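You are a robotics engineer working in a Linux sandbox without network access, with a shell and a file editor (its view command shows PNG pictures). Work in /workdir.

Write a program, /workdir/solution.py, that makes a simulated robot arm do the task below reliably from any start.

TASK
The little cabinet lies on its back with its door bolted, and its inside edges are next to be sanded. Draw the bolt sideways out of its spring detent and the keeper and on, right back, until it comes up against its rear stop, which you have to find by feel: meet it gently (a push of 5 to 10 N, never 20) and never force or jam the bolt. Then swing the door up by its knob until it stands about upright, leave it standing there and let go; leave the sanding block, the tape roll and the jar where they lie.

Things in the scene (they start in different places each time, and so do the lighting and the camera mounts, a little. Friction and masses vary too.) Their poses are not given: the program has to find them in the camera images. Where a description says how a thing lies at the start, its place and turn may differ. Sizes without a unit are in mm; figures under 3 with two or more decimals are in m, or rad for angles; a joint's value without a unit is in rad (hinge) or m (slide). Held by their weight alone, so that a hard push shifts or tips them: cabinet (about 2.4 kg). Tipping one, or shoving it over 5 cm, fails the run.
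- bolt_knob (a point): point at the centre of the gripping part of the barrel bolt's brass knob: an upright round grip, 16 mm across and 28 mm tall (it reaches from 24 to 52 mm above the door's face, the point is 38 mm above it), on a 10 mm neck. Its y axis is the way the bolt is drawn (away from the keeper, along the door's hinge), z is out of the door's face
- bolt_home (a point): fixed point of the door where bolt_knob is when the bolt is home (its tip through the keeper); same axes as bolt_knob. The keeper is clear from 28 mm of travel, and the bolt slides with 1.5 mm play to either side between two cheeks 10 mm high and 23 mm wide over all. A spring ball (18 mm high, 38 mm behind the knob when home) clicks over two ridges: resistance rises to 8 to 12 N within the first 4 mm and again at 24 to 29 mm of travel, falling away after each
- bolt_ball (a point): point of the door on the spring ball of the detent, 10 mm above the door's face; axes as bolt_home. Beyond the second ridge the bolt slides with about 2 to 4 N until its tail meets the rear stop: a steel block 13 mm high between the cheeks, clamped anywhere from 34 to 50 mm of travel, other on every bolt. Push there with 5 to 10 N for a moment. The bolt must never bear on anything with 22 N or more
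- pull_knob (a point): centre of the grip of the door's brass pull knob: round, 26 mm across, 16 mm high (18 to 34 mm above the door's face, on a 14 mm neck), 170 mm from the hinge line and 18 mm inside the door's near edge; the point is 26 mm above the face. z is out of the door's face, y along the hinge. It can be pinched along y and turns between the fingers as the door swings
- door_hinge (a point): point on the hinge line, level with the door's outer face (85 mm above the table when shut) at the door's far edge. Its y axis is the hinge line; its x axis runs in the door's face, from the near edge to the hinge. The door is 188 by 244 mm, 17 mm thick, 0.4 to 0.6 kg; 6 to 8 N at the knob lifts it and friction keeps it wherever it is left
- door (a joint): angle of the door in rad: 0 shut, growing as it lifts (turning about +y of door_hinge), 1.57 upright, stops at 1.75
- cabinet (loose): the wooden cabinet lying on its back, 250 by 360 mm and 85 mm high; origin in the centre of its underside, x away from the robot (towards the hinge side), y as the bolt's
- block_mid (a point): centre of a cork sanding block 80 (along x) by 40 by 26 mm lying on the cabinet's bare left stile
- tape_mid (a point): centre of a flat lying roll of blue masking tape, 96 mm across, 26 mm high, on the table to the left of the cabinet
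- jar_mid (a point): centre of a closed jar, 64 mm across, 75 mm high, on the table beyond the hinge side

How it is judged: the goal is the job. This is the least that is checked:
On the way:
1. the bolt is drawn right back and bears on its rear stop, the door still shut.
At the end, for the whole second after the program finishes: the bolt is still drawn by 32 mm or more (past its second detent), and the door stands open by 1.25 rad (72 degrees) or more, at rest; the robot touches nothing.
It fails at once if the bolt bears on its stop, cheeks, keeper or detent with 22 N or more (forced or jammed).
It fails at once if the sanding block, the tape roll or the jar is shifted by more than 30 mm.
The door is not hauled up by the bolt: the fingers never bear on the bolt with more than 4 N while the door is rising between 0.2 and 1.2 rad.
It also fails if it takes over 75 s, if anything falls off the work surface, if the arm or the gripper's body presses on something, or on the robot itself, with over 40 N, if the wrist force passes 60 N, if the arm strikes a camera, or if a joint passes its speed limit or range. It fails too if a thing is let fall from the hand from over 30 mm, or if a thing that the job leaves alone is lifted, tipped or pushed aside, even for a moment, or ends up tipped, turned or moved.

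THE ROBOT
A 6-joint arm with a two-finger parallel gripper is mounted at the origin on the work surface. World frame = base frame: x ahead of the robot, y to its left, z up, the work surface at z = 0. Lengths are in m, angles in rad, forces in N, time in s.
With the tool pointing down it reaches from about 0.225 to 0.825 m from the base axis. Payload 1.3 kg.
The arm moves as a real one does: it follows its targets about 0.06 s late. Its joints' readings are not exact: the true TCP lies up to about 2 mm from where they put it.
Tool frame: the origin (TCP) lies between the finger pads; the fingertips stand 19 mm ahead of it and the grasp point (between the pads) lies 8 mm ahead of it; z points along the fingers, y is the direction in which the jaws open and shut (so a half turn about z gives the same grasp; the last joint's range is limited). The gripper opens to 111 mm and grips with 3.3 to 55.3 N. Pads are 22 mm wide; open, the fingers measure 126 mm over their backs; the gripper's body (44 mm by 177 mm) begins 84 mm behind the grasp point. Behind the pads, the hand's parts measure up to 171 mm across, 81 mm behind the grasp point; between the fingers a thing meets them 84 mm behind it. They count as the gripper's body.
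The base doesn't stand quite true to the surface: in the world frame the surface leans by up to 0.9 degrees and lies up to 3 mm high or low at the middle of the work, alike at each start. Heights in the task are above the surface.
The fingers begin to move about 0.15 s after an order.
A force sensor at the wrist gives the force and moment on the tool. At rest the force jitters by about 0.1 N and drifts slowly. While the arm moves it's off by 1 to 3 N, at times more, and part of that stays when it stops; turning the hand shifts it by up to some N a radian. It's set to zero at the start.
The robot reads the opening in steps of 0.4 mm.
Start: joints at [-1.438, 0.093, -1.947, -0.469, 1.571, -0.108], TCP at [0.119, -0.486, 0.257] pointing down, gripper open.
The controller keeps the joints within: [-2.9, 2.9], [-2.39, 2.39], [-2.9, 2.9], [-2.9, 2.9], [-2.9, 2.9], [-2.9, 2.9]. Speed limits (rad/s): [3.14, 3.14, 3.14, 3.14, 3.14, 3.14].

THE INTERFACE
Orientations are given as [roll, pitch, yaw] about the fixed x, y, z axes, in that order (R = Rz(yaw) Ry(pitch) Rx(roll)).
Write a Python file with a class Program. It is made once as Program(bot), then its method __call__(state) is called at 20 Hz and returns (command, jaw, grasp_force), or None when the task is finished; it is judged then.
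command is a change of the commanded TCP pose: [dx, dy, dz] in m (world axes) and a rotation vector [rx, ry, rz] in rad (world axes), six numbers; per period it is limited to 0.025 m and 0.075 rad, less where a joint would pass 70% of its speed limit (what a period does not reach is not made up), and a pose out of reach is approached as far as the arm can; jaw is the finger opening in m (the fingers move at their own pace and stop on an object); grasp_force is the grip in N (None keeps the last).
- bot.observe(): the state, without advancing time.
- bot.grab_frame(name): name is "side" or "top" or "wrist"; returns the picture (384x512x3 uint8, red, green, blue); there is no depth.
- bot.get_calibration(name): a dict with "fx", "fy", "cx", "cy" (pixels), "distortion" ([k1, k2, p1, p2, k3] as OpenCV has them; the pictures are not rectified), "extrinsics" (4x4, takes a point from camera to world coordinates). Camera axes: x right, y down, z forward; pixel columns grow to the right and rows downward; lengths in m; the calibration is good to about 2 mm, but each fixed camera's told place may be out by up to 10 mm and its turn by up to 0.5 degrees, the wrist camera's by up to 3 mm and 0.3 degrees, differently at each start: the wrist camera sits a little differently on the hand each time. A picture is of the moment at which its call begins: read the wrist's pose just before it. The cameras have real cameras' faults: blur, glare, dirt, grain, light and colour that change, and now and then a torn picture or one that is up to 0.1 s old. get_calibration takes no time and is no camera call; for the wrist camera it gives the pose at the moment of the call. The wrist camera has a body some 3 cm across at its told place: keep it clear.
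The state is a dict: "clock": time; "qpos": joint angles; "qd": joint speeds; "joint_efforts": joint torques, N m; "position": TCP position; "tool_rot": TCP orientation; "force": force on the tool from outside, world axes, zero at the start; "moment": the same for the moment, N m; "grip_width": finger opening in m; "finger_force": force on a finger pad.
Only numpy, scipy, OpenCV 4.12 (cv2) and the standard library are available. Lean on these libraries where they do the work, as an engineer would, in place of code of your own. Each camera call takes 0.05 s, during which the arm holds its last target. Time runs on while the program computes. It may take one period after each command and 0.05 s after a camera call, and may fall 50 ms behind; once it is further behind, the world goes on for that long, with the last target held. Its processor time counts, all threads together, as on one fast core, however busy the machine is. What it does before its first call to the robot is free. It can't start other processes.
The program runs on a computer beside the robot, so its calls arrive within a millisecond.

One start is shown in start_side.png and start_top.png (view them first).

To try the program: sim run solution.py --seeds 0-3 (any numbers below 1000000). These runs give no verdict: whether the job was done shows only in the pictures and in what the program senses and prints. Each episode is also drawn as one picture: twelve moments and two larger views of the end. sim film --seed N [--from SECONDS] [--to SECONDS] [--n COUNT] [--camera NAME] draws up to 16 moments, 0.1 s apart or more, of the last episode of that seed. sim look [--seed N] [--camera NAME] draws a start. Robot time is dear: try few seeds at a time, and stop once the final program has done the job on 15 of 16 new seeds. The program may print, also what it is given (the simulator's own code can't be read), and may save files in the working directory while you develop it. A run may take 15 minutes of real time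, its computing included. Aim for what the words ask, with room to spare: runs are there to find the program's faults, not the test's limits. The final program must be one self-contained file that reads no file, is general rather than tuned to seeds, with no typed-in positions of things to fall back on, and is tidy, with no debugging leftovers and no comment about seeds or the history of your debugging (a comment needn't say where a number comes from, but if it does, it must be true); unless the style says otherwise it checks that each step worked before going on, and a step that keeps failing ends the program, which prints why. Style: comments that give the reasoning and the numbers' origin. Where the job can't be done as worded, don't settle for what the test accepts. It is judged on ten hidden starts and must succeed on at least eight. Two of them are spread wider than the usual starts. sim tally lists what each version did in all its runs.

View /workdir/start_side.png

View /workdir/start_top.png

```bash
cd /workdir; ls -la; sim --help; nproc; python3 -c "import cv2,scipy,numpy;print(cv2.__version__,scipy.__version__,numpy.__version__)"
```

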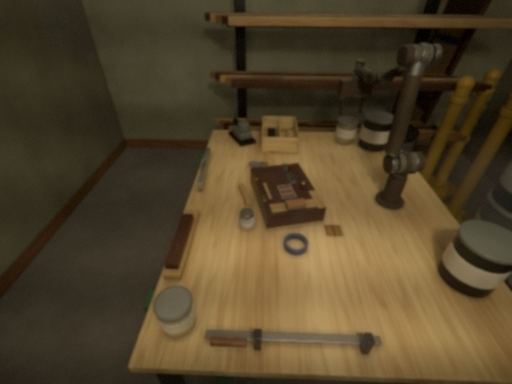

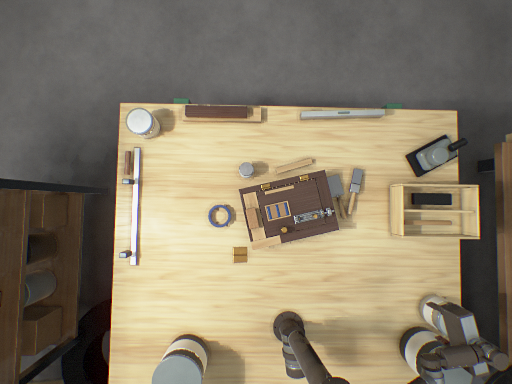

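```text
total 508
drwxr-xr-x  3 agent agent   4096 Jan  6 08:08 .
drwxr-xr-x 23 root  root    4096 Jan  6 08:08 ..
drwxr-xr-x  2 agent agent   4096 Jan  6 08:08 pics
-rw-r--r--  1 agent agent 230988 Jan  1  1970 start_side.png
-rw-r--r--  1 agent agent 274381 Jan  1  1970 start_top.png
usage: sim [-h] {run,look,film,tally} ...

positional arguments:
  {run,look,film,tally}

options:
  -h, --help            show this help message and exit
4
4.12.0 1.16.1 2.3.5
```

```bash
cd /workdir; ls pics; for c in run look film tally; do sim $c --help; done; python3 -c "
import cv2
i=cv2.imread('start_top.png');cv2.imwrite('pics/z.png',cv2.resize(i[140:280,200:380],None,fx=6,fy=6,interpolation=cv2.INTER_CUBIC))"
```

View /workdir/pics/z.png

```text
usage: sim run [-h] [--seeds SEEDS] [--film] program

positional arguments:
  program

options:
  -h, --help     show this help message and exit
  --seeds SEEDS
  --film
usage: sim look [-h] [--seed SEED] [--camera CAMERA]

options:
  -h, --help       show this help message and exit
  --seed SEED
  --camera CAMERA
usage: sim film [-h] [--seed SEED] [--from START] [--to STOP] [--n N]
                [--camera CAMERA]

options:
  -h, --help       show this help message and exit
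  --seed SEED
  --from START
  --to STOP
  --n N
  --camera CAMERA
usage: sim tally [-h] [program]

positional arguments:
  program

options:
  -h, --help  show this help message and exit
```

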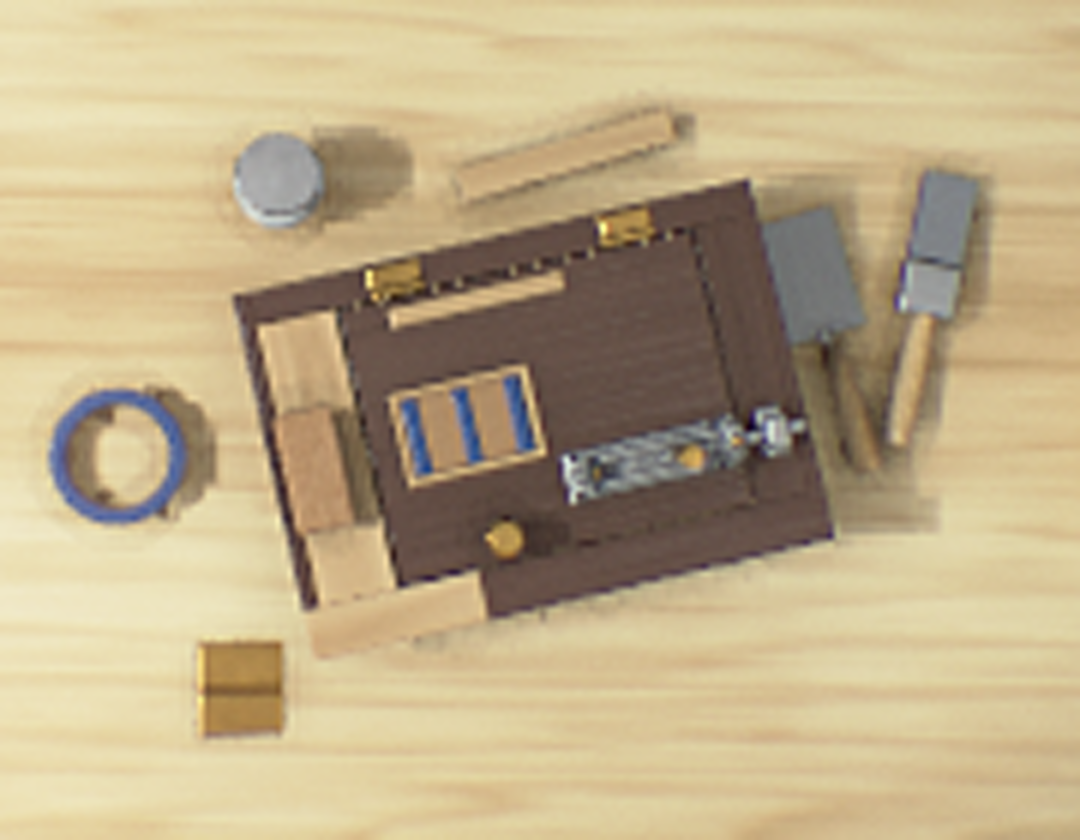

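```bash
cd /workdir; for s in 1 2 3 4 5 6 7 8; do sim look --seed $s --camera top; done; sim look --seed 1 --camera wrist; ls pics
```

```text
picture: /workdir/pics/look_1.png
picture: /workdir/pics/look_2.png
picture: /workdir/pics/look_3.png
picture: /workdir/pics/look_4.png
picture: /workdir/pics/look_5.png
picture: /workdir/pics/look_6.png
picture: /workdir/pics/look_7.png
picture: /workdir/pics/look_8.png
picture: /workdir/pics/look_9.png
look_1.png
look_2.png
look_3.png
look_4.png
look_5.png
look_6.png
look_7.png
look_8.png
look_9.png
z.png
```

```bash
cd /workdir; python3 -c "
import cv2,numpy as np
a=[cv2.imread(f'pics/look_{i}.png') for i in range(1,10)]
print([x.shape for x in a])
a=[cv2.resize(x,(512,384)) for x in a]
cv2.imwrite('pics/z.png',np.vstack([np.hstack(a[i:i+3]) for i in (0,3,6)]))"
```

View /workdir/pics/z.png

```text
[(384, 512, 3), (384, 512, 3), (384, 512, 3), (384, 512, 3), (384, 512, 3), (384, 512, 3), (384, 512, 3), (384, 512, 3), (384, 512, 3)]
```

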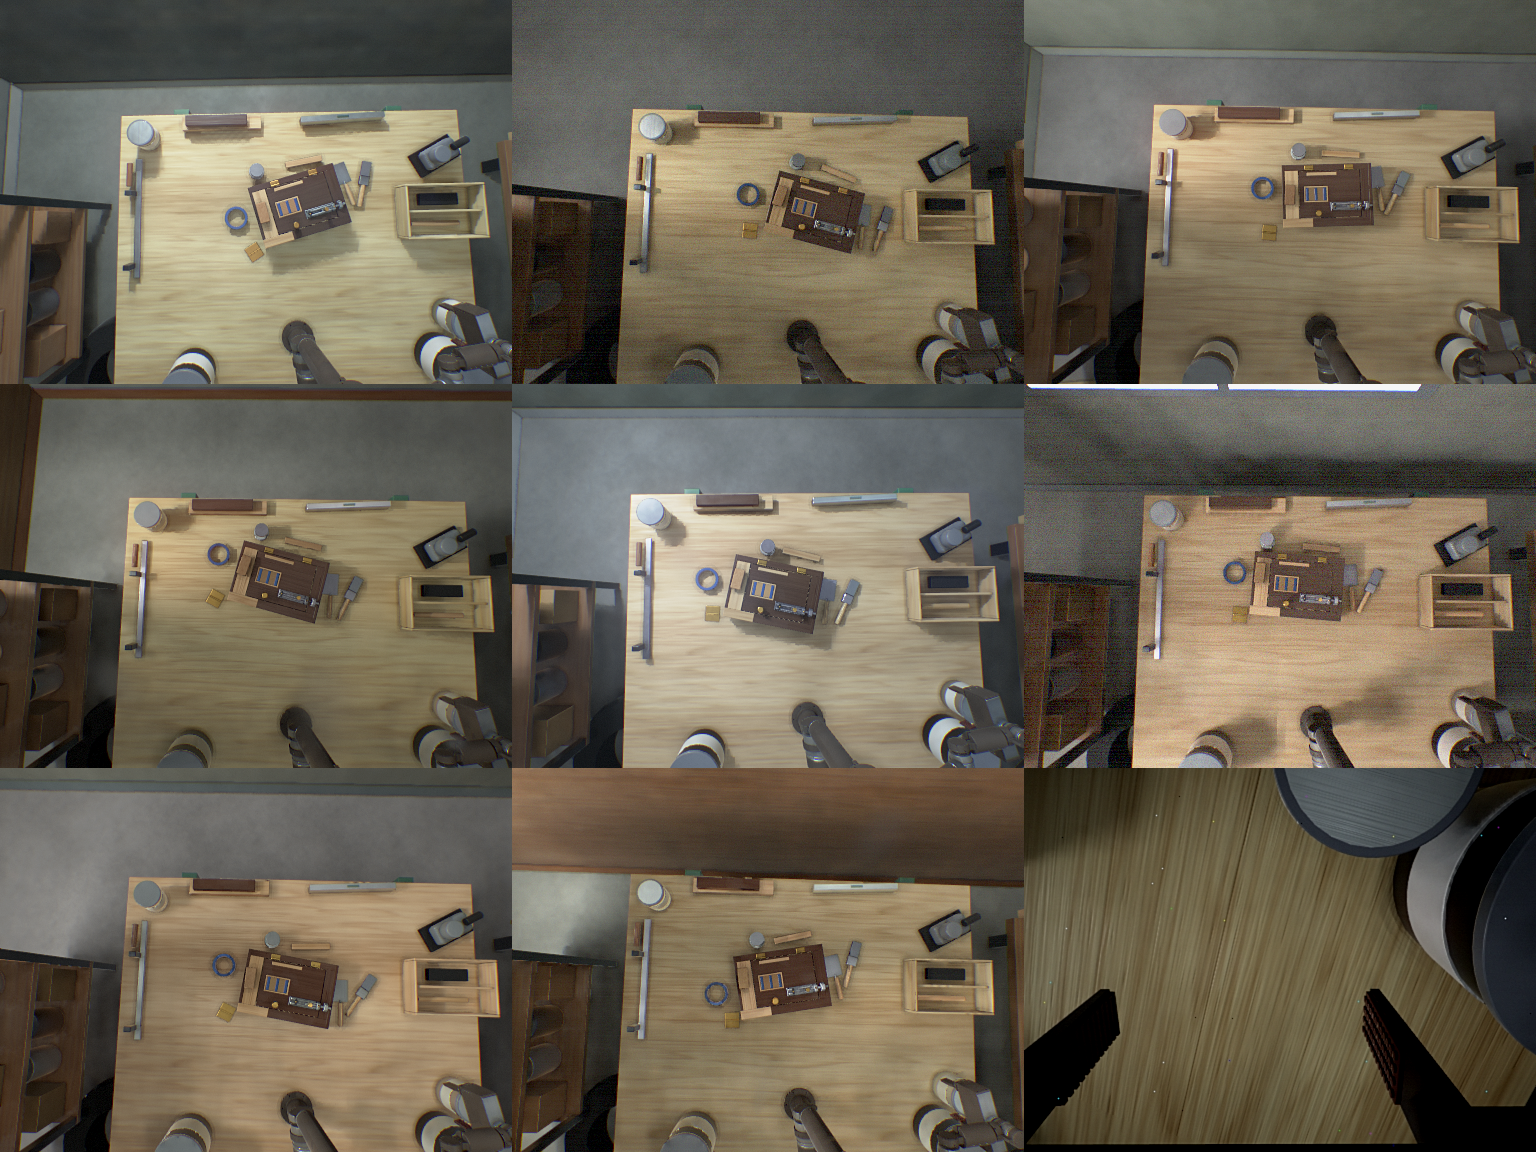

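```bash
cd /workdir; mkdir -p data; cat > explore.py <<'E'
import numpy as np, cv2, pickle, time
from scipy.spatial.transform import Rotation as Ro
np.set_printoptions(precision=4,suppress=True)
class Program:
    def __init__(s,bot):
        s.bot=bot; st=bot.observe(); print(st)
        for n in ('top','side','wrist'): print(n,bot.get_calibration(n))
        s.p=np.array(st['position']); s.R=Ro.from_euler('xyz',st['tool_rot']); s.g=s.run(); s.d=[]
    def __call__(s,st):
        s.st=st
        return next(s.g,None)
    def move(s,p,R,T):
        n=int(T*20); p0=s.p.copy(); R0=s.R; rv=(R*R0.inv()).as_rotvec()
        for i in range(1,n+1):
            u=i/n; u=u*u*(3-2*u)
            pn=p0+(np.array(p)-p0)*u; Rn=Ro.from_rotvec(rv*u)*R0
            c=np.r_[pn-s.p,(Rn*s.R.inv()).as_rotvec()]; s.p=pn; s.R=Rn
            yield c,0.11,None
        for i in range(8): yield np.zeros(6),0.11,None
        print(s.st['clock'],s.p,np.array(s.st['position']),np.array(s.st['tool_rot']),np.array(s.st['qpos']),np.array(s.st['force']))
    def snap(s,n):
        st=s.bot.observe(); c=s.bot.get_calibration(n); s.d.append((n,st,c,s.bot.grab_frame(n)))
    def run(s):
        s.snap('top'); s.snap('side')
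        yield from s.move(s.p+[0,0,.1],s.R,1)
        c=s.bot.get_calibration('wrist')['extrinsics']
        T=np.eye(4);T[:3,:3]=Ro.from_euler('xyz',s.st['tool_rot']).as_matrix();T[:3,3]=s.st['position']
        print(np.linalg.inv(T)@np.array(c))
        y0=s.R.as_euler('xyz')[2]
        yaw=0 if np.cos(y0+1.2)>0 else np.pi
        R=Ro.from_euler('xyz',[np.pi,0,yaw])
        yield from s.move([.45,0,.35],R,3)
        s.snap('wrist')
        for p in ([.45,0,.27],[.45,-.06,.22],[.45,.04,.22],[.52,0,.27]):
            yield from s.move(p,R,1); s.snap('wrist')
        pickle.dump(s.d,open('data/e_%d.pkl'%(time.time()*10),'wb'))
E
sim run explore.py --seeds 1-1; ls data
```

```text
seed 1: ran (12.05 s)
  peaks (forces smoothed over 0.04 s; joint_speed as a share of its limit): {'wrist_N': 2.16, 'joint_speed': 0.25}
  printed:
    {'clock': 0.0, 'qpos': array([-1.4334,  0.1039, -1.9538, -0.4595,  1.5765, -0.1076]), 'qd': array([ 0.0052, -0.0369,  0.0508, -0.064 ,  0.0016,  0.0018]), 'joint_efforts': array([ -0.0971, -10.6379,   8.0731,  -1.8534,   0.0123,   0.031 ]), 'position': array([ 0.1219, -0.481 ,  0.2475]), 'tool_rot': array([-3.133 ,  0.0267, -1.3257]), 'force': array([0., 0., 0.]), 'moment': array([0.0133, 0.0089, 0.005 ]), 'finger_force': 0.0, 'grip_width': 0.111168}
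    top {'fx': 293.384, 'fy': 293.432, 'cx': 256.524, 'cy': 185.292, 'distortion': array([-0.0328,  0.0366, -0.0002,  0.    , -0.0126]), 'extrinsics': array([[-0.0199, -0.9928,  0.1179,  0.4696],
           [-0.9998,  0.0199, -0.0013,  0.169 ],
           [-0.0011, -0.1179, -0.993 ,  1.2536],
           [ 0.    ,  0.    ,  0.    ,  1.    ]])}
    side {'fx': 279.65866666666665, 'fy': 279.65866666666665, 'cx': 255.64933333333332, 'cy': 197.23866666666666, 'distortion': array([0., 0., 0., 0., 0.]), 'extrinsics': array([[-0.9995,  0.0218,  0.0206,  0.586 ],
           [-0.002 ,  0.6388, -0.7693,  1.0476],
           [-0.0299, -0.769 , -0.6385,  0.8345],
           [ 0.    ,  0.    ,  0.    ,  1.    ]])}
    wrist {'fx': 394.952, 'fy': 394.952, 'cx': 253.036, 'cy': 173.66, 'distortion': array([0., 0., 0., 0., 0.]), 'extrinsics': array([[-0.9702, -0.2333, -0.0654,  0.126 ],
           [-0.2422,  0.9245,  0.2943, -0.5644],
           [-0.0082,  0.3014, -0.9535,  0.3918],
           [ 0.    ,  0.    ,  0.    ,  1.    ]])}
    1.5 [ 0.1219 -0.481   0.3475] [ 0.1193 -0.4853  0.3569] [-3.1411  0.0019 -1.3299] [-1.4376  0.015  -1.7182 -0.1604  1.5711 -0.1076] [ 0.2348  0.2037 -0.417 ]
    [[-0.0002 -0.9612 -0.2758  0.078 ]
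     [ 1.     -0.0003  0.0004  0.015 ]
     [-0.0004 -0.2758  0.9612 -0.1466]
     [ 0.      0.      0.      1.    ]]
    4.9 [0.45 0.   0.35] [ 0.4472 -0.004   0.36  ] [ 3.1333 -0.0266 -0.003 ] [-0.127  -0.1288 -1.8569 -0.1847  1.5658 -0.124 ] [ 0.4623  1.7266 -0.5116]
    6.35 [0.45 0.   0.27] [ 0.4475 -0.0045  0.2801] [ 3.133  -0.0271 -0.0039] [-0.1279 -0.0694 -2.0526 -0.4404  1.5656 -0.124 ] [ 0.0216  1.8444 -0.8627]
    7.8 [ 0.45 -0.06  0.22] [ 0.4474 -0.0651  0.2301] [ 3.1343 -0.0275 -0.0059] [-0.2636  0.0091 -2.1467 -0.6134  1.5707 -0.2576] [0.5789 1.6256 0.0223]
    9.25 [0.45 0.04 0.22] [0.4463 0.0367 0.2285] [ 3.1336 -0.0235 -0.0017] [-0.0349  0.0026 -2.1563 -0.6118  1.5636 -0.0332] [ 0.9263  1.9154 -0.3707]
    10.7 [0.52 0.   0.27] [ 0.5173 -0.0057  0.2801] [ 3.1354 -0.0269 -0.0072] [-0.1137  0.1007 -1.8787 -0.436   1.5675 -0.1064] [ 0.635   1.7744 -0.387 ]
seed 1 drawn, picture: /workdir/pics/film_1_1.png
1 run
e_17992229798.pkl
```

```bash
cd /workdir; python3 -c "
import cv2,numpy as np,pickle,glob
d=pickle.load(open(sorted(glob.glob('data/e_*'))[-1],'rb'))
a=[cv2.resize(x[3][...,::-1],None,fx=1.6,fy=1.6,interpolation=cv2.INTER_CUBIC) for x in d[1:]]
cv2.imwrite('pics/z.png',np.vstack([np.hstack(a[i:i+2]) for i in (0,2,4)]))"
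```

View /workdir/pics/z.png

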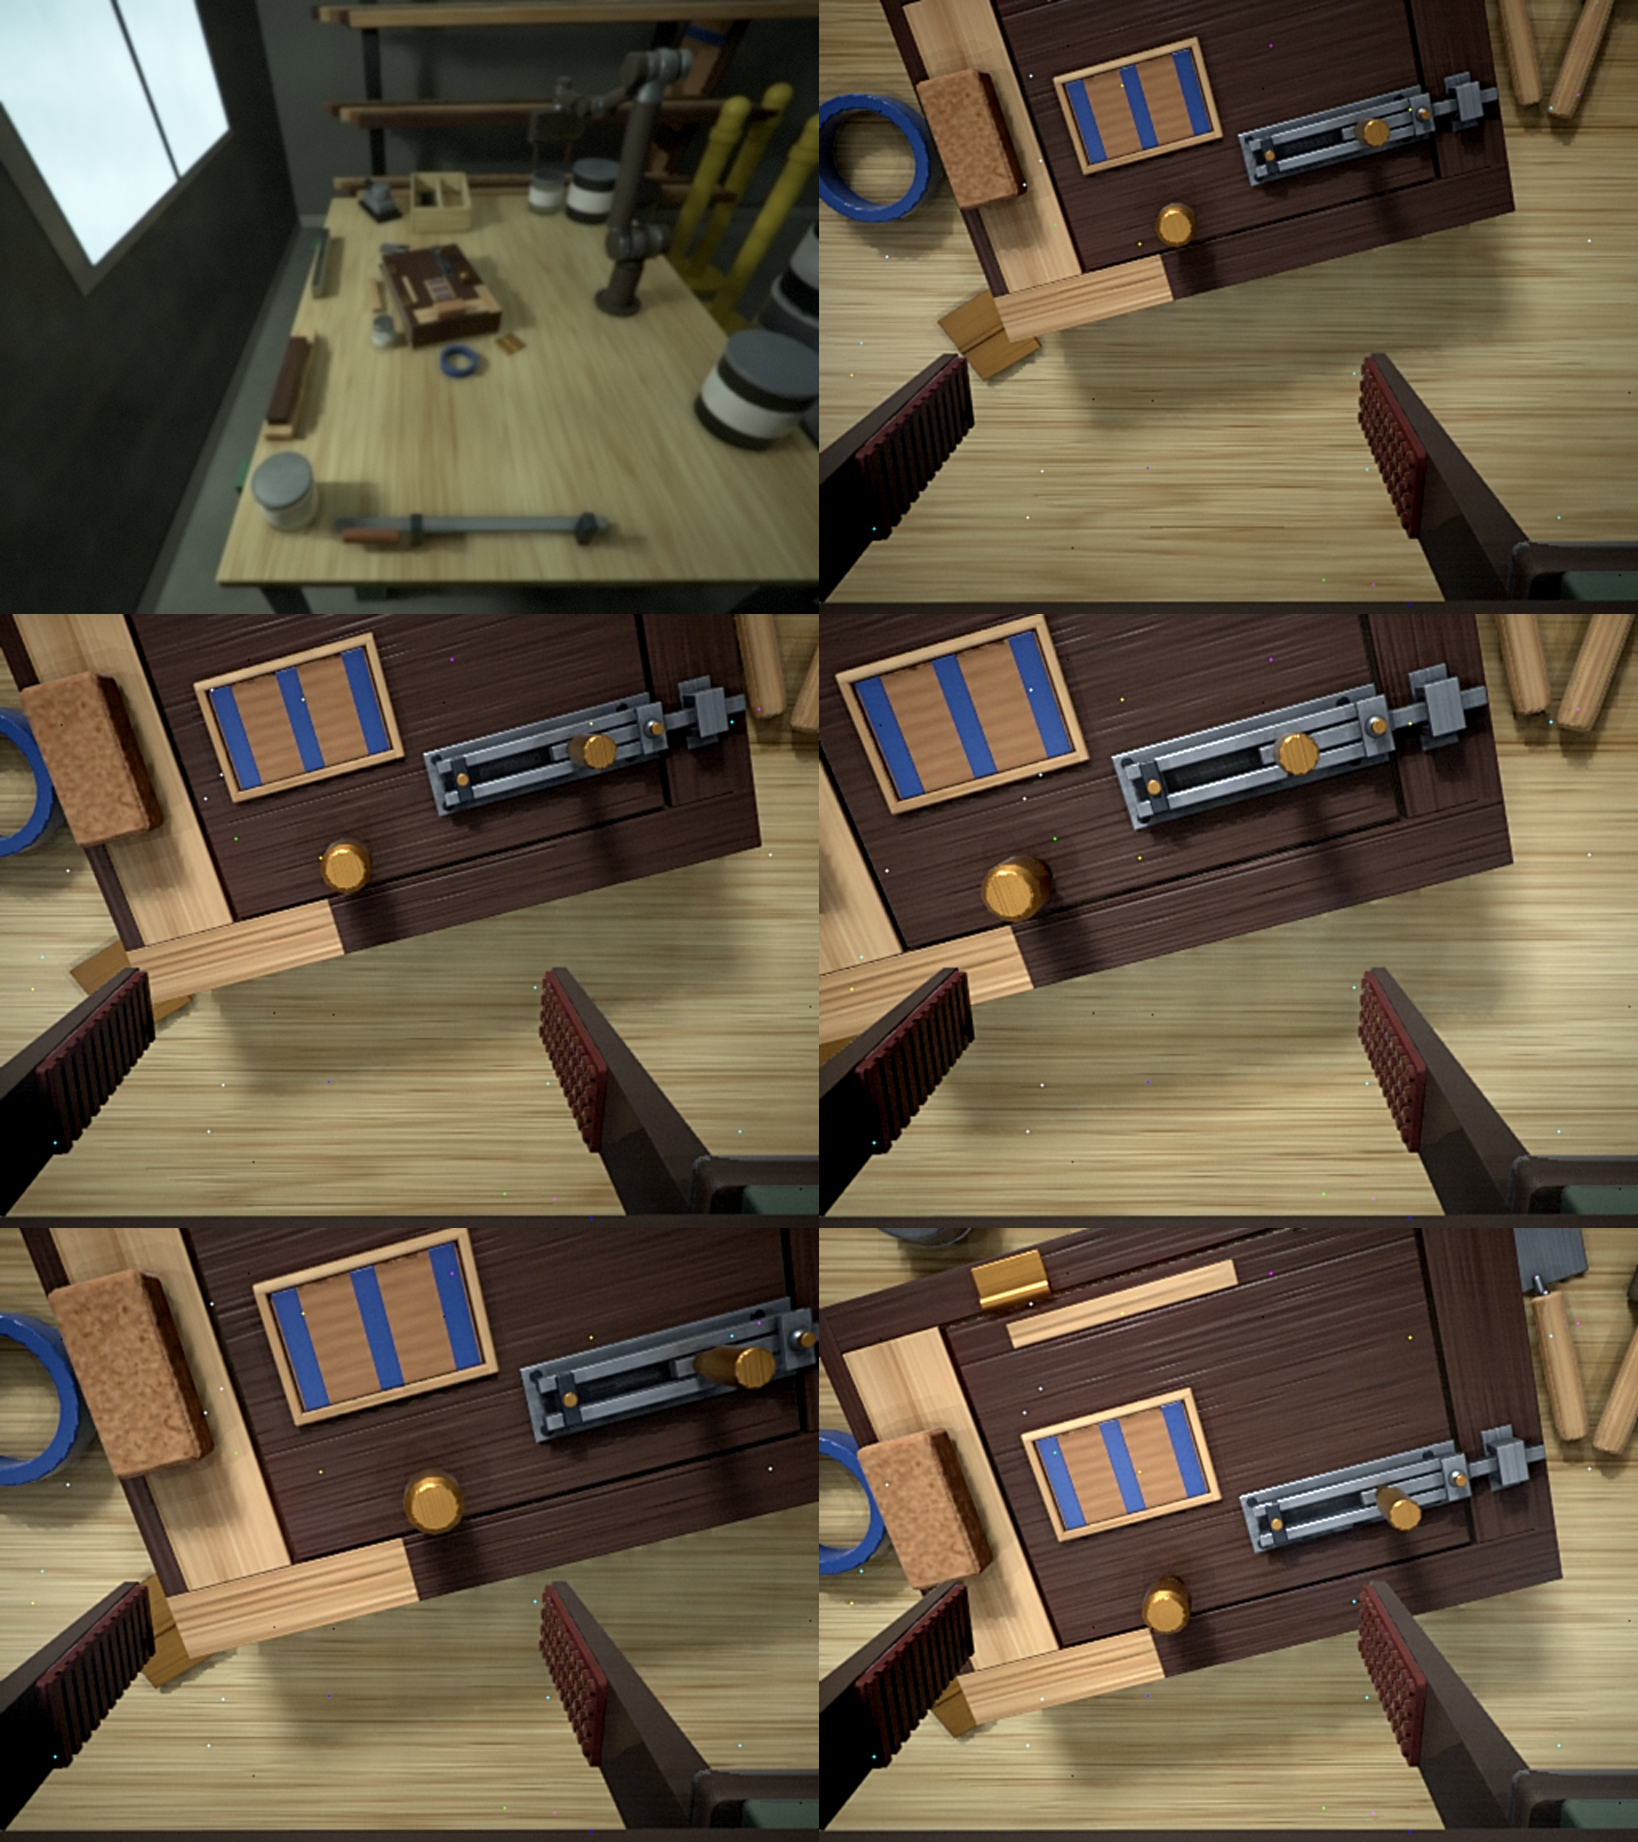

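```bash
cd /workdir; cat > vis.py <<'E'
import cv2
import numpy as np
from scipy.spatial.transform import Rotation

CABINET = np.array([0.250, 0.360])
FACE_HEIGHT = 0.085

def rot2(a):
    return np.array([[np.cos(a), -np.sin(a)], [np.sin(a), np.cos(a)]])

class PlanView:
    def __init__(self, shot, centre, yaw, half, z, step):
        image, cal = shot
        self.step, self.centre, self.axes = step, np.asarray(centre), rot2(yaw)
        self.mid = np.round(np.asarray(half) / step).astype(int)
        rows, cols = np.mgrid[:2 * self.mid[0] + 1, :2 * self.mid[1] + 1]
        xy = self.world(np.stack([rows, cols], -1))
        pose = np.asarray(cal["extrinsics"])
        p = (np.dstack([xy, np.full(rows.shape, z)]) - pose[:3, 3]) @ pose[:3, :3]
        u, v = p[..., 0] / p[..., 2], p[..., 1] / p[..., 2]
        k1, k2, p1, p2, k3 = cal["distortion"]
        r2 = u * u + v * v
        radial = 1 + r2 * (k1 + r2 * (k2 + r2 * k3))
        map_u = cal["cx"] + cal["fx"] * (u * radial + 2 * p1 * u * v + p2 * (r2 + 2 * u * u))
        map_v = cal["cy"] + cal["fy"] * (v * radial + 2 * p2 * u * v + p1 * (r2 + 2 * v * v))
        self.rgb = cv2.remap(image, map_u.astype(np.float32), map_v.astype(np.float32),
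                             cv2.INTER_LINEAR, borderMode=cv2.BORDER_REPLICATE)
        self.seen = (map_u > 2) & (map_u < image.shape[1] - 3) & (map_v > 2) & (map_v < image.shape[0] - 3)
    def world(self, rc):
        return self.centre + ((self.mid - np.asarray(rc)) * self.step) @ self.axes.T

def find_cabinet(shot):
    view = PlanView(shot, (0.525, 0.0), 0.0, (0.42, 0.55), FACE_HEIGHT, 0.005)
    rgb = cv2.GaussianBlur(view.rgb.astype(np.float32), (0, 0), 1.0)
    light = np.log(rgb[..., 1] + 5)
    table = np.percentile(light, 70)
    dark = np.clip((table - light - 0.3) / 0.4, 0, 1).astype(np.float32)
    n=50
    offsets = -np.stack(np.mgrid[-n:n+1, -n:n+1], -1) * view.step
    best = (-1,)
    for yaw in np.radians(np.arange(-60, 61, 3)):
        out = (np.abs(offsets @ rot2(yaw)) - CABINET / 2).max(-1)
        inside, around = out < 0, (out > 0) & (out < 0.03)
        k = (inside / inside.sum() - around / around.sum()).astype(np.float32)
        s = cv2.filter2D(dark, -1, k, borderType=cv2.BORDER_REPLICATE)
        rc = np.unravel_index(s.argmax(), s.shape)
        if s[rc] > best[0]: best = (s[rc], view.world(rc), yaw)
    return best, view, dark
E
cat > t1.py <<'E'
from vis import *
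import pickle,glob,time
d=pickle.load(open(sorted(glob.glob('data/e_*'))[-1],'rb'))
out=[]
for f in [f'pics/look_{i}.png' for i in range(1,9)]+['start_top.png']:
    t=time.time();b,v,dk=find_cabinet((cv2.imread(f)[...,::-1].copy(),d[0][2]));print(b,time.time()-t)
    im=np.hstack([v.rgb[...,::-1],cv2.cvtColor((dk*255).astype(np.uint8),8)]).copy()
    c=np.array([[1,1],[1,-1],[-1,-1],[-1,1]])*CABINET/2@rot2(b[2]).T+b[1]
    cv2.polylines(im,[(v.mid-(c-v.centre)/v.step)[:,::-1].round().astype(np.int32)],True,(0,255,0))
    out.append(im)
cv2.imwrite('pics/z.png',np.vstack([np.hstack(out[i:i+3]) for i in (0,3,6)]))
out=[]
for n,st,c,im in d[2:]:
    v=PlanView((im,c),(.5,0),.3,(.12,.16),.125,.001)
    f=cv2.GaussianBlur(v.rgb.astype(np.float32),(0,0),1)
    y=(f[...,1]-f[...,2])/(f[...,1]+f[...,2]+40)
    out.append(np.hstack([v.rgb[...,::-1],cv2.cvtColor(np.clip(y*500+50,0,255).astype(np.uint8),8)]))
cv2.imwrite('pics/z2.png',np.vstack([np.hstack(out[i:i+2]) for i in (0,2)]))
E
python3 t1.py
```

View /workdir/pics/z.png

View /workdir/pics/z2.png

```text
(np.float32(0.5101356), array([0.535, 0.   ]), np.float64(0.20943951023931956)) 0.11665177345275879
(np.float32(0.65003777), array([ 0.49, -0.05]), np.float64(-0.2617993877991494)) 0.10253787040710449
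(np.float32(0.6180124), array([ 0.565, -0.07 ]), np.float64(0.0)) 0.10710716247558594
(np.float32(0.6461552), array([0.55, 0.04]), np.float64(-0.3141592653589793)) 0.10747194290161133
(np.float32(0.57054996), array([0.47, 0.09]), np.float64(0.0)) 0.11070442199707031
(np.float32(0.4957422), array([0.55, 0.06]), np.float64(-0.15707963267948966)) 0.10953235626220703
(np.float32(0.6026521), array([0.465, 0.005]), np.float64(-0.2617993877991494)) 0.10223650932312012
(np.float32(0.5651011), array([0.51, 0.07]), np.float64(0.0)) 0.10926413536071777
(np.float32(0.7354033), array([ 0.52 , -0.005]), np.float64(0.20943951023931956)) 0.10749173164367676
```

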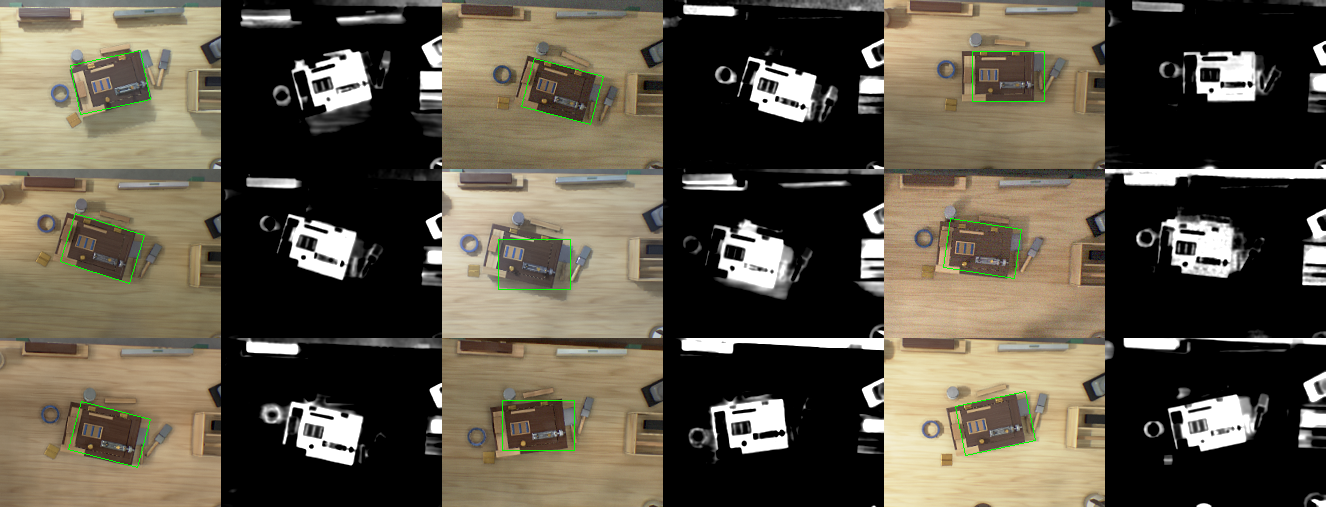

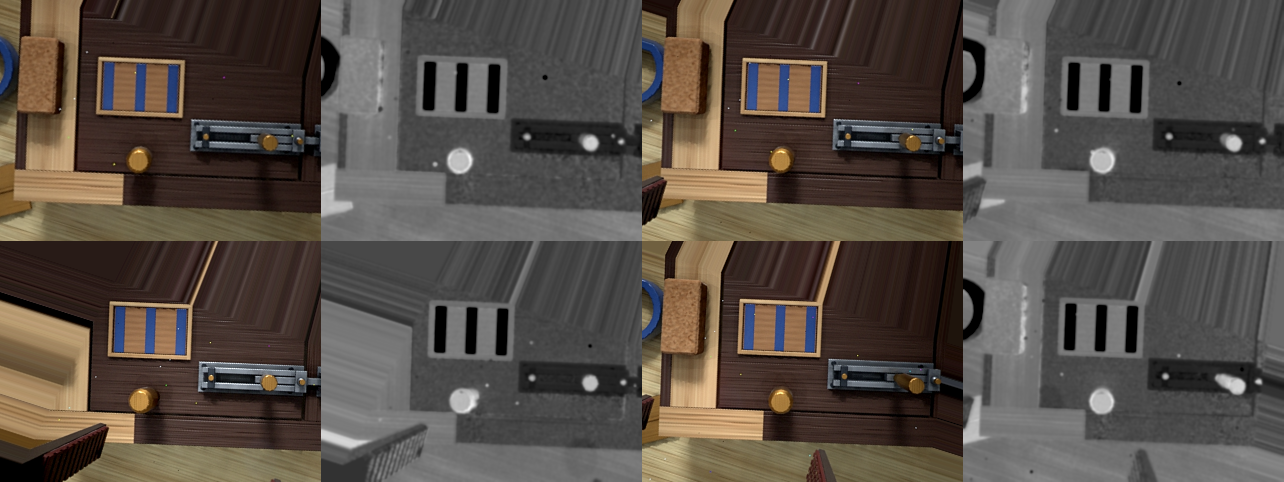

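```bash
cd /workdir; cat > solution.py <<'E'
"""Draw the cabinet's bolt back to its rear stop, then stand its door upright.

The top camera finds the cabinet roughly, the wrist camera finds its direction and both
knobs, and a touch on the pull knob gives the height.  The hand points down throughout and
pinches both knobs along the hinge line.  Units are m, rad, N and s.

"Door axes" are those of the shut door: x towards the hinge, y the way the bolt is drawn, z up.
"""
import cv2
import numpy as np
from scipy.spatial.transform import Rotation

PERIOD = 0.05

# Sizes from the task's description.  Knob heights are above the door's face.
CABINET = np.array([0.250, 0.360])
FACE_HEIGHT = 0.085
BOLT_ACROSS, BOLT_MID, BOLT_TOP = 0.016, 0.038, 0.052
PULL_ACROSS, PULL_MID, PULL_TOP = 0.026, 0.026, 0.034
PULL_TO_HINGE = 0.170
STOP_NEAREST, STOP_FARTHEST = 0.034, 0.050
TIP_AHEAD, GRASP_AHEAD = 0.019, 0.008      # fingertips and grasp point, ahead of the TCP
JAW_WIDE = 0.110

HOVER = 0.105       # TCP above the face between steps: the tips clear the bolt knob by 34 mm
TRIES = 3


class StepFailed(Exception):
    """A step did not work; the message says why."""


# ---------------------------------------------------------------------------- vision

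def rot2(angle):
    return np.array([[np.cos(angle), -np.sin(angle)], [np.sin(angle), np.cos(angle)]])


class PlanView:
    """A picture redrawn to scale on the level plane at height z.

    Up is the direction `yaw`, and the view reaches `half` (x, y) to each side of `centre`.
    """

    def __init__(self, shot, centre, yaw, half, z, step):
        image, cal = shot
        self.step, self.centre, self.axes = step, np.asarray(centre)[:2], rot2(yaw)
        self.mid = np.round(np.asarray(half) / step).astype(int)
        xy = self.world(np.stack(np.indices(2 * self.mid + 1), -1))
        pose = np.asarray(cal["extrinsics"])
        rays = (np.dstack([xy, np.full(xy.shape[:2], z)]) - pose[:3, 3]) @ pose[:3, :3]
        # Written out because cv2.projectPoints also builds a Jacobian for every pixel.
        u, v = rays[..., 0] / rays[..., 2], rays[..., 1] / rays[..., 2]
        k1, k2, p1, p2, k3 = cal["distortion"]
        r2 = u * u + v * v
        radial = 1 + r2 * (k1 + r2 * (k2 + r2 * k3))
        col = cal["cx"] + cal["fx"] * (u * radial + 2 * p1 * u * v + p2 * (r2 + 2 * u * u))
        row = cal["cy"] + cal["fy"] * (v * radial + 2 * p2 * u * v + p1 * (r2 + 2 * v * v))
        self.rgb = cv2.remap(image, col.astype(np.float32), row.astype(np.float32),
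                             cv2.INTER_LINEAR, borderMode=cv2.BORDER_REPLICATE)
        self.seen = (col > 2) & (col < image.shape[1] - 3) & (row > 2) & (row < image.shape[0] - 3)

    def world(self, row_col):
        return self.centre + ((self.mid - np.asarray(row_col)) * self.step) @ self.axes.T

    def kernel_offsets(self, reach):
        """The (x, y) offset of every pixel of a square filter kernel, in the view's axes."""
        n = int(np.ceil(reach / self.step))
        return -np.stack(np.mgrid[-n:n + 1, -n:n + 1], -1) * self.step

    def mean_over(self, values, kernel_mask):
        kernel = (kernel_mask / kernel_mask.sum()).astype(np.float32)
        return cv2.filter2D(values, -1, kernel, borderType=cv2.BORDER_REPLICATE)


def find_cabinet(shot):
    """Rough centre and yaw of the cabinet: the dark red-brown rectangle on the pale table."""
    # The view spans the arm's reach ahead of it, 0.225 to 0.825 m, and a border.
    view = PlanView(shot, (0.525, 0.0), 0.0, (0.42, 0.55), FACE_HEIGHT, 0.005)
    log_rgb = np.log(cv2.GaussianBlur(view.rgb.astype(np.float32), (0, 0), 1.2) + 5)
    # Both cues are relative to the table, which fills most of the view, so the light cancels.
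    # Darkness alone would take in shadows and grey tools; they are no redder than the table.
    light, red = log_rgb[..., 1], log_rgb[..., 0] - log_rgb[..., 1]
    dark = np.clip((np.percentile(light, 70) - light - 0.3) / 0.4, 0, 1)
    wood = (dark * np.clip((red - np.median(red)) / 0.1, 0, 1)).astype(np.float32)
    offsets = view.kernel_offsets(0.26)
    fits = []
    for yaw in np.radians(np.arange(-60, 61, 4)):       # its x axis points away from the robot
        outside = (np.abs(offsets @ rot2(yaw)) - CABINET / 2).max(-1)
        score = (view.mean_over(wood, outside < 0)
                 - view.mean_over(wood, (outside > 0) & (outside < 0.03)))
        peak = np.unravel_index(score.argmax(), score.shape)
        fits.append((score[peak], view.world(peak), yaw))
    score, centre, yaw = max(fits, key=lambda fit: fit[0])
    if score < 0.2:
        raise StepFailed("no cabinet in the top picture")
    return centre, yaw


def find_yaw(shot, centre, yaw, half):
    """The door's yaw from its straight edges, nearly all along or across the hinge line."""
    view = PlanView(shot, centre, yaw, half, FACE_HEIGHT, 0.0007)
    grey = np.sqrt(cv2.cvtColor(view.rgb, cv2.COLOR_RGB2GRAY) / 255.0)     # lifts the dark door
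    lines = cv2.createLineSegmentDetector().detect((255 * grey).astype(np.uint8))[0]
    if lines is None:
        raise StepFailed("no edges on the door")
    ends = lines.reshape(-1, 2, 2)
    middle = np.clip(ends.mean(1).astype(int), 0, np.array(grey.shape[::-1]) - 1)
    ends = ends[view.seen[middle[:, 1], middle[:, 0]]]
    run = ends[:, 1] - ends[:, 0]
    length = np.hypot(*run.T) * view.step
    turn = -np.arctan2(run[:, 1], run[:, 0])
    # Differences between all pairs of edges, folded into a quarter turn.
    apart = (turn[None] - turn[:, None] + np.pi / 4) % (np.pi / 2) - np.pi / 4
    votes = (np.abs(apart) < np.radians(1.5)) * length * (length > 0.015)
    if not votes.size or votes.sum(1).max() < 0.3:
        raise StepFailed("too few straight edges on the door")
    best = votes.sum(1).argmax()
    mean = turn[best] + np.average(apart[best], weights=votes[best] ** 2)
    return yaw + (mean + np.pi / 4) % (np.pi / 2) - np.pi / 4


def find_knob(shot, centre, yaw, half, z, across):
    """Centre (x, y) of the brass disc of this diameter at height z, within `half` of `centre`."""
    view = PlanView(shot, centre, yaw, np.asarray(half) + across, z, across / 26)
    rgb = cv2.GaussianBlur(cv2.medianBlur(view.rgb, 3).astype(np.float32), (0, 0), 1.0)
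    # Brass has far less blue than green, lit or shaded; the 40 mutes the grain of dark pixels.
    brass = (rgb[..., 1] - rgb[..., 2]) / (rgb[..., 1] + rgb[..., 2] + 40)
    offsets = view.kernel_offsets(across)
    radius = np.linalg.norm(offsets, axis=-1) / (across / 2)
    ring = (radius > 1.1) & (radius < 1.7)
    # The disc must be brass out to its rim and stand out on all four sides.  That rules out
    # small screws, the bigger hinges and the corners of bare wood.
    sides = [view.mean_over(brass, ring & (offsets @ way > 0))
             for way in ((1, 0), (-1, 0), (0, 1), (0, -1))]
    score = view.mean_over(brass, radius < 1) - np.max(sides, axis=0)
    inside = (np.abs(np.stack(np.indices(score.shape), -1) - view.mid) * view.step <= half).all(-1)
    score[~(inside & view.seen)] = -1
    peak = np.unravel_index(score.argmax(), score.shape)
    if score[peak] < 0.08:
        raise StepFailed(f"no {across * 1000:.0f} mm brass knob in the wrist picture")
    top = np.clip(score - 0.8 * score[peak], 0, None)
    top[np.linalg.norm(np.stack(np.indices(score.shape), -1) - peak, axis=-1) > 8] = 0
    moments = cv2.moments(top)
    return view.world(np.array([moments["m01"], moments["m10"]]) / moments["m00"])


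# ---------------------------------------------------------------------------- the job

def ease(u):
    return u * u * (3 - 2 * u)


def give(force, dead_band, gain, limit):
    """Step per period that yields to the part of a force beyond the sensor's error."""
    return np.clip(gain * (force - np.clip(force, -dead_band, dead_band)), -limit, limit)


class Program:
    """The steps are generators that yield one command per period."""

    def __init__(self, bot):
        self.bot = bot
        self.state = bot.observe()
        self.jaw, self.grip = JAW_WIDE, 10.0
        self.target = self.attitude = None      # the commanded TCP pose
        self.force_zero = np.zeros(3)
        self.yaw = 0.0                          # of the door
        self.face = FACE_HEIGHT                 # z of the door's face
        self.steps = self.job()

    def __call__(self, state):
        self.state = state
        try:
            return next(self.steps, None)
        except StepFailed as why:
            print(f"Gave up at {state['clock']:.1f} s: {why}")
            return None

    def job(self):
        yield from self.wait(0.5)               # the arm is still settling at the start
        self.target = self.position
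        self.attitude = Rotation.from_euler("xyz", self.state["tool_rot"])
        centre, self.yaw = yield from self.look("top", find_cabinet)
        pull, bolt = yield from self.survey(centre)
        yield from self.feel_height(pull)
        yield from self.draw_bolt(bolt)
        yield from self.open_door(pull)

    # ---- moving and sensing

    @property
    def axes(self):
        return Rotation.from_euler("z", self.yaw).as_matrix()

    @property
    def position(self):
        return np.array(self.state["position"])

    @property
    def force(self):
        """Force on the hand since the last tare, in door axes."""
        return (self.state["force"] - self.force_zero) @ self.axes

    def command(self, shift=(0, 0, 0), turn=(0, 0, 0)):
        self.target = self.target + shift
        self.attitude = Rotation.from_rotvec(turn) * self.attitude
        return np.r_[shift, turn], self.jaw, self.grip

    def nudge(self, shift):
        """Command a shift given in door axes."""
        return self.command(self.axes @ shift)

    def wait(self, seconds):
        for _ in range(round(seconds / PERIOD)):
            yield np.zeros(6), self.jaw, self.grip

    def tare(self):
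        """Zero the force at rest: every move leaves an offset of its own."""
        samples = []
        for _ in range(4):
            yield from self.wait(PERIOD)
            samples.append(self.state["force"])
        self.force_zero = np.mean(samples, axis=0)

    def move(self, goal, speed=0.2, guard=None):
        """Go straight to `goal`, hand down and jaws along the hinge; `guard` limits the force."""
        shift = np.asarray(goal) - self.target
        turn = (Rotation.from_euler("xyz", [np.pi, 0, self.yaw]) * self.attitude.inv()).as_rotvec()
        seconds = max(np.linalg.norm(shift) / speed, np.linalg.norm(turn) / 0.6, 0.4)
        for share in np.diff(ease(np.linspace(0, 1, int(seconds / PERIOD) + 2))):
            yield self.command(shift * share, turn * share)
            if guard and np.linalg.norm(self.force) > guard:
                raise StepFailed("the hand met something unexpected")

    def rise(self):
        yield from self.move([*self.target[:2], self.face + HOVER], speed=0.1)

    def look(self, camera, find):
        """What `find` makes of a fresh picture, once two pictures agree (one may be torn)."""
        yield from self.wait(0.3)               # the arm's 0.06 s lag and a 0.1 s old picture
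        found, why = [], "the pictures disagree"
        for _ in range(2 * TRIES):
            cal = self.bot.get_calibration(camera)
            try:
                result = find((self.bot.grab_frame(camera), cal))
            except StepFailed as failure:
                why = failure
            else:
                # Within 3 mm and 0.003 rad; the top view's own grid is coarser than that.
                tolerance = 0.003 if camera == "wrist" else 0.08
                flat = np.hstack(result)
                if any(np.abs(flat - earlier).max() < tolerance for earlier in found):
                    return result
                found.append(flat)
            yield from self.wait(PERIOD)
        raise StepFailed(why)

    def camera_over(self, xy, height):
        """The TCP position that puts the wrist camera over `xy`, the TCP `height` above the face."""
        mount = np.asarray(self.bot.get_calibration("wrist")["extrinsics"])[:3, 3]
        state = self.bot.observe()
        mount = Rotation.from_euler("xyz", state["tool_rot"]).inv().apply(mount - state["position"])
        mount = Rotation.from_euler("xyz", [np.pi, 0, self.yaw]).apply(mount)
        return np.r_[xy - mount[:2], self.face + height]

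    def sight_knob(self, near, top, across, half=(0.025, 0.025)):
        """Measure a knob from straight above, where an error in its height does not shift it."""
        yield from self.move(self.camera_over(near, HOVER))
        return (yield from self.look("wrist", lambda shot: find_knob(
            shot, near, self.yaw, half, self.face + top, across)))

    # ---- the steps

    def survey(self, centre):
        """From high above the cabinet, find the door's yaw and both knobs."""
        over = self.camera_over(centre + rot2(self.yaw) @ [0.02, 0], 0.25)
        yield from self.move([*self.target[:2], over[2]])
        yield from self.move(over, speed=0.25)
        self.yaw = yield from self.look(
            "wrist", lambda shot: find_yaw(shot, centre, self.yaw, CABINET / 2))

        def find_both(shot):
            # Both knobs are on the door's near half, the bolt's on the keeper's side (-y).
            axes = rot2(self.yaw)
            pull = find_knob(shot, centre + axes @ [-0.07, 0.03], self.yaw, (0.07, 0.12),
                             self.face + PULL_TOP, PULL_ACROSS)
            bolt = find_knob(shot, pull + axes @ [0.03, -0.13], self.yaw, (0.05, 0.08),
                             self.face + BOLT_TOP, BOLT_ACROSS)
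            return pull, bolt
        return (yield from self.look("wrist", find_both))

    def feel_height(self, pull):
        """Touch the pull knob's top with shut fingers: table and arm may each be mm out in z."""
        self.jaw = 0.0
        expected = self.face + PULL_TOP + TIP_AHEAD
        yield from self.move([*pull, self.face + HOVER])
        yield from self.move([*pull, expected + 0.010], speed=0.08)
        yield from self.wait(0.15)
        yield from self.tare()
        while self.force[2] < 4.0:              # above the sensor's 3 N error in motion
            if self.position[2] < expected - 0.012:
                raise StepFailed("the pull knob is not where it was seen")
            yield self.nudge([0, 0, -0.008 * PERIOD])
        self.face += self.position[2] - expected
        yield from self.rise()

    def pinch(self, xy, height, across, grip):
        """Come down round a knob and close on it, giving way so as not to push it sideways."""
        self.jaw, self.grip = across + 0.028, 5.0
        yield from self.move([*xy, self.face + HOVER])
        yield from self.wait(0.15)
        yield from self.tare()
        yield from self.move([*xy, self.face + height + GRASP_AHEAD], speed=0.06, guard=10.0)
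        yield from self.wait(0.15)
        yield from self.tare()
        while self.jaw > across - 0.006:
            self.jaw -= 0.020 * PERIOD
            yield self.nudge([0, give(self.force[1], 0.6, 1.5e-4, 6e-4), 0])
        self.jaw = 0.0
        for self.grip in np.r_[np.full(6, self.grip), np.linspace(self.grip, grip, 10), np.full(4, grip)]:
            yield self.nudge(give(self.force, 0.6, 3e-5, 3e-4))
        if abs(self.state["grip_width"] - across) > 0.004:
            raise StepFailed(f"the fingers closed to {self.state['grip_width'] * 1000:.0f} mm "
                             f"on a {across * 1000:.0f} mm knob")

    def let_go(self, across):
        self.jaw = across + 0.028
        yield from self.wait(0.7)

    def draw_bolt(self, bolt):
        home = yield from self.sight_knob(bolt, BOLT_TOP, BOLT_ACROSS)
        self.yaw = yield from self.look(
            "wrist", lambda shot: find_yaw(shot, home + rot2(self.yaw) @ [0, 0.03], self.yaw, (0.06, 0.10)))
        yield from self.pinch(home, BOLT_MID + 0.002, BOLT_ACROSS, 25.0)
        start = self.position
        self.mark = 'draw'
        while True:
            travel = (self.position - start) @ self.axes[:, 1]
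            push = -self.force[1]
            if push > 16 or travel > 0.056:
                raise StepFailed("jam")
            if travel > 0.032 and push > 8:
                break
            step = give(self.force, 2.0, 1.5e-5, 1e-4)
            step[1] = (0.006 if travel < 0.030 else 0.003) * PERIOD
            yield self.nudge(step)
        yield from self.wait(1.0)
        while -self.force[1] > 1.5:
            yield self.nudge([0, -0.002 * PERIOD, 0])
        self.mark = 'drawn'
        yield from self.let_go(BOLT_ACROSS)
        yield from self.rise()
        now = yield from self.sight_knob(home + rot2(self.yaw) @ [0, travel], BOLT_TOP, BOLT_ACROSS)
        print('travel', travel, (now - home) @ rot2(self.yaw))

    def open_door(self, pull):
        p0 = pull
        pull = yield from self.sight_knob(pull, PULL_TOP, PULL_ACROSS)
        print('pull moved', pull - p0, 'face', self.face, 'yaw', self.yaw)
        yield from self.pinch(pull, PULL_MID, PULL_ACROSS, 35.0)
        self.mark = 'swing'
        arm = np.array([-PULL_TO_HINGE, 0, PULL_MID])
        angles = np.pi / 2 * ease(np.linspace(0, 1, 140))
        for before, angle in zip(angles, angles[1:]):
            was, spoke = Rotation.from_euler("y", [before, angle]).apply(arm)
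            radial = spoke / np.linalg.norm(spoke)
            step = spoke - was + radial * give(self.force @ radial, 2.0, 3e-5, 4e-4)
            step[1] += give(self.force[1], 2.0, 3e-5, 4e-4)
            if np.linalg.norm(self.force) > 25:
                raise StepFailed("the door resists")
            yield self.nudge(step)
        yield from self.wait(0.3)
        self.mark = 'up'
        yield from self.let_go(PULL_ACROSS)
        knob = self.position - [0, 0, GRASP_AHEAD]
        yield from self.move(self.target + [0, 0, 0.07], speed=0.1)
        yield from self.look("wrist", lambda shot: find_knob(shot, knob, self.yaw, (0.02, 0.02), knob[2], PULL_ACROSS))
E
cat > dbg_tail.py <<'E'

import pickle as _pk, time as _t
_P=Program
class _Bot:
    def __init__(s,b): s.b=b; s.shots=[]
    def observe(s): return s.b.observe()
    def get_calibration(s,n): return s.b.get_calibration(n)
    def grab_frame(s,n):
        c=s.b.get_calibration(n); t=s.b.observe()['clock']; im=s.b.grab_frame(n); s.shots.append((n,t,c,im)); return im
_calls=[]
def _wrap(f):
    def g(shot,*a):
        try: r=f(shot,*a)
        except StepFailed as e:
            _calls.append((f.__name__,shot,a,None)); print('  miss',f.__name__,e); raise
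        _calls.append((f.__name__,shot,a,r)); return r
    return g
find_cabinet,find_yaw,find_knob=map(_wrap,(find_cabinet,find_yaw,find_knob))
class Program(_P):
    def __init__(s,bot):
        s.log=[]; _calls.clear(); super().__init__(_Bot(bot))
    def __call__(s,st):
        r=super().__call__(st)
        g=s.steps; names=[]
        while g is not None and hasattr(g,'gi_code'):
            names.append(g.gi_code.co_name); g=g.gi_yieldfrom
        s.log.append(dict(st,names=names,f=s.force,yaw=s.yaw,target=s.target,jaw=s.jaw,grip=s.grip,face=s.face))
        if r is None:
            fn='data/r_%d.pkl'%(_t.time()*100); print(fn)
            _pk.dump(dict(log=s.log,calls=_calls),open(fn,'wb'))
        return r
E
cat > t1.py <<'E'
from solution import *
import pickle,glob,time
d=pickle.load(open(sorted(glob.glob('data/e_*'))[-1],'rb'))
for f in [f'pics/look_{i}.png' for i in range(1,9)]+['start_top.png']:
    t=time.time();print(find_cabinet((cv2.imread(f)[...,::-1].copy(),d[0][2])),time.time()-t)
for n,st,c,im in d[2:]:
    t=time.time();y=find_yaw((im,c),(.53,0),.2,CABINET/2);print(y,time.time()-t)
    print(find_knob((im,c),(.46,.03),y,(.07,.12),.119,.026),find_knob((im,c),(.49,-.07),y,(.05,.08),.137,.016),time.time()-t)
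E
python3 t1.py; python3 -c "import matplotlib"
```

```text
(array([0.535, 0.   ]), np.float64(0.2792526803190927)) 0.14642047882080078
(array([ 0.5  , -0.015]), np.float64(-0.2792526803190927)) 0.14601469039916992
(array([ 0.565, -0.075]), np.float64(0.0)) 0.14983463287353516
(array([0.56, 0.08]), np.float64(-0.2792526803190927)) 0.1437211036682129
(array([0.515, 0.145]), np.float64(-0.2792526803190927)) 0.13992905616760254
(array([0.545, 0.065]), np.float64(-0.13962634015954636)) 0.14174222946166992
(array([0.47 , 0.045]), np.float64(-0.20943951023931956)) 0.1586465835571289
(array([0.5 , 0.12]), np.float64(0.13962634015954636)) 0.14758658409118652
(array([ 0.52 , -0.005]), np.float64(0.20943951023931956)) 0.14771795272827148
0.2575491 0.027677536010742188
[0.45412164 0.00882881] [ 0.51119936 -0.1073703 ] 0.06776833534240723
0.25800782 0.02007579803466797
[0.4545379  0.00851723] [ 0.51142453 -0.10755065] 0.06339597702026367
0.2586252 0.020331144332885742
[0.45580697 0.00734435] [ 0.51212515 -0.108729  ] 0.06659626960754395
0.25700742 0.02164173126220703
[0.45403776 0.00859686] [ 0.51082375 -0.10711431] 0.06613922119140625
0.25796252 0.02271723747253418
[0.45636164 0.00877028] [ 0.510819   -0.10709305] 0.06668686866760254
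Traceback (most recent call last):
  File "<string>", line 1, in <module>
    import matplotlib
ModuleNotFoundError: No module named 'matplotlib'
```

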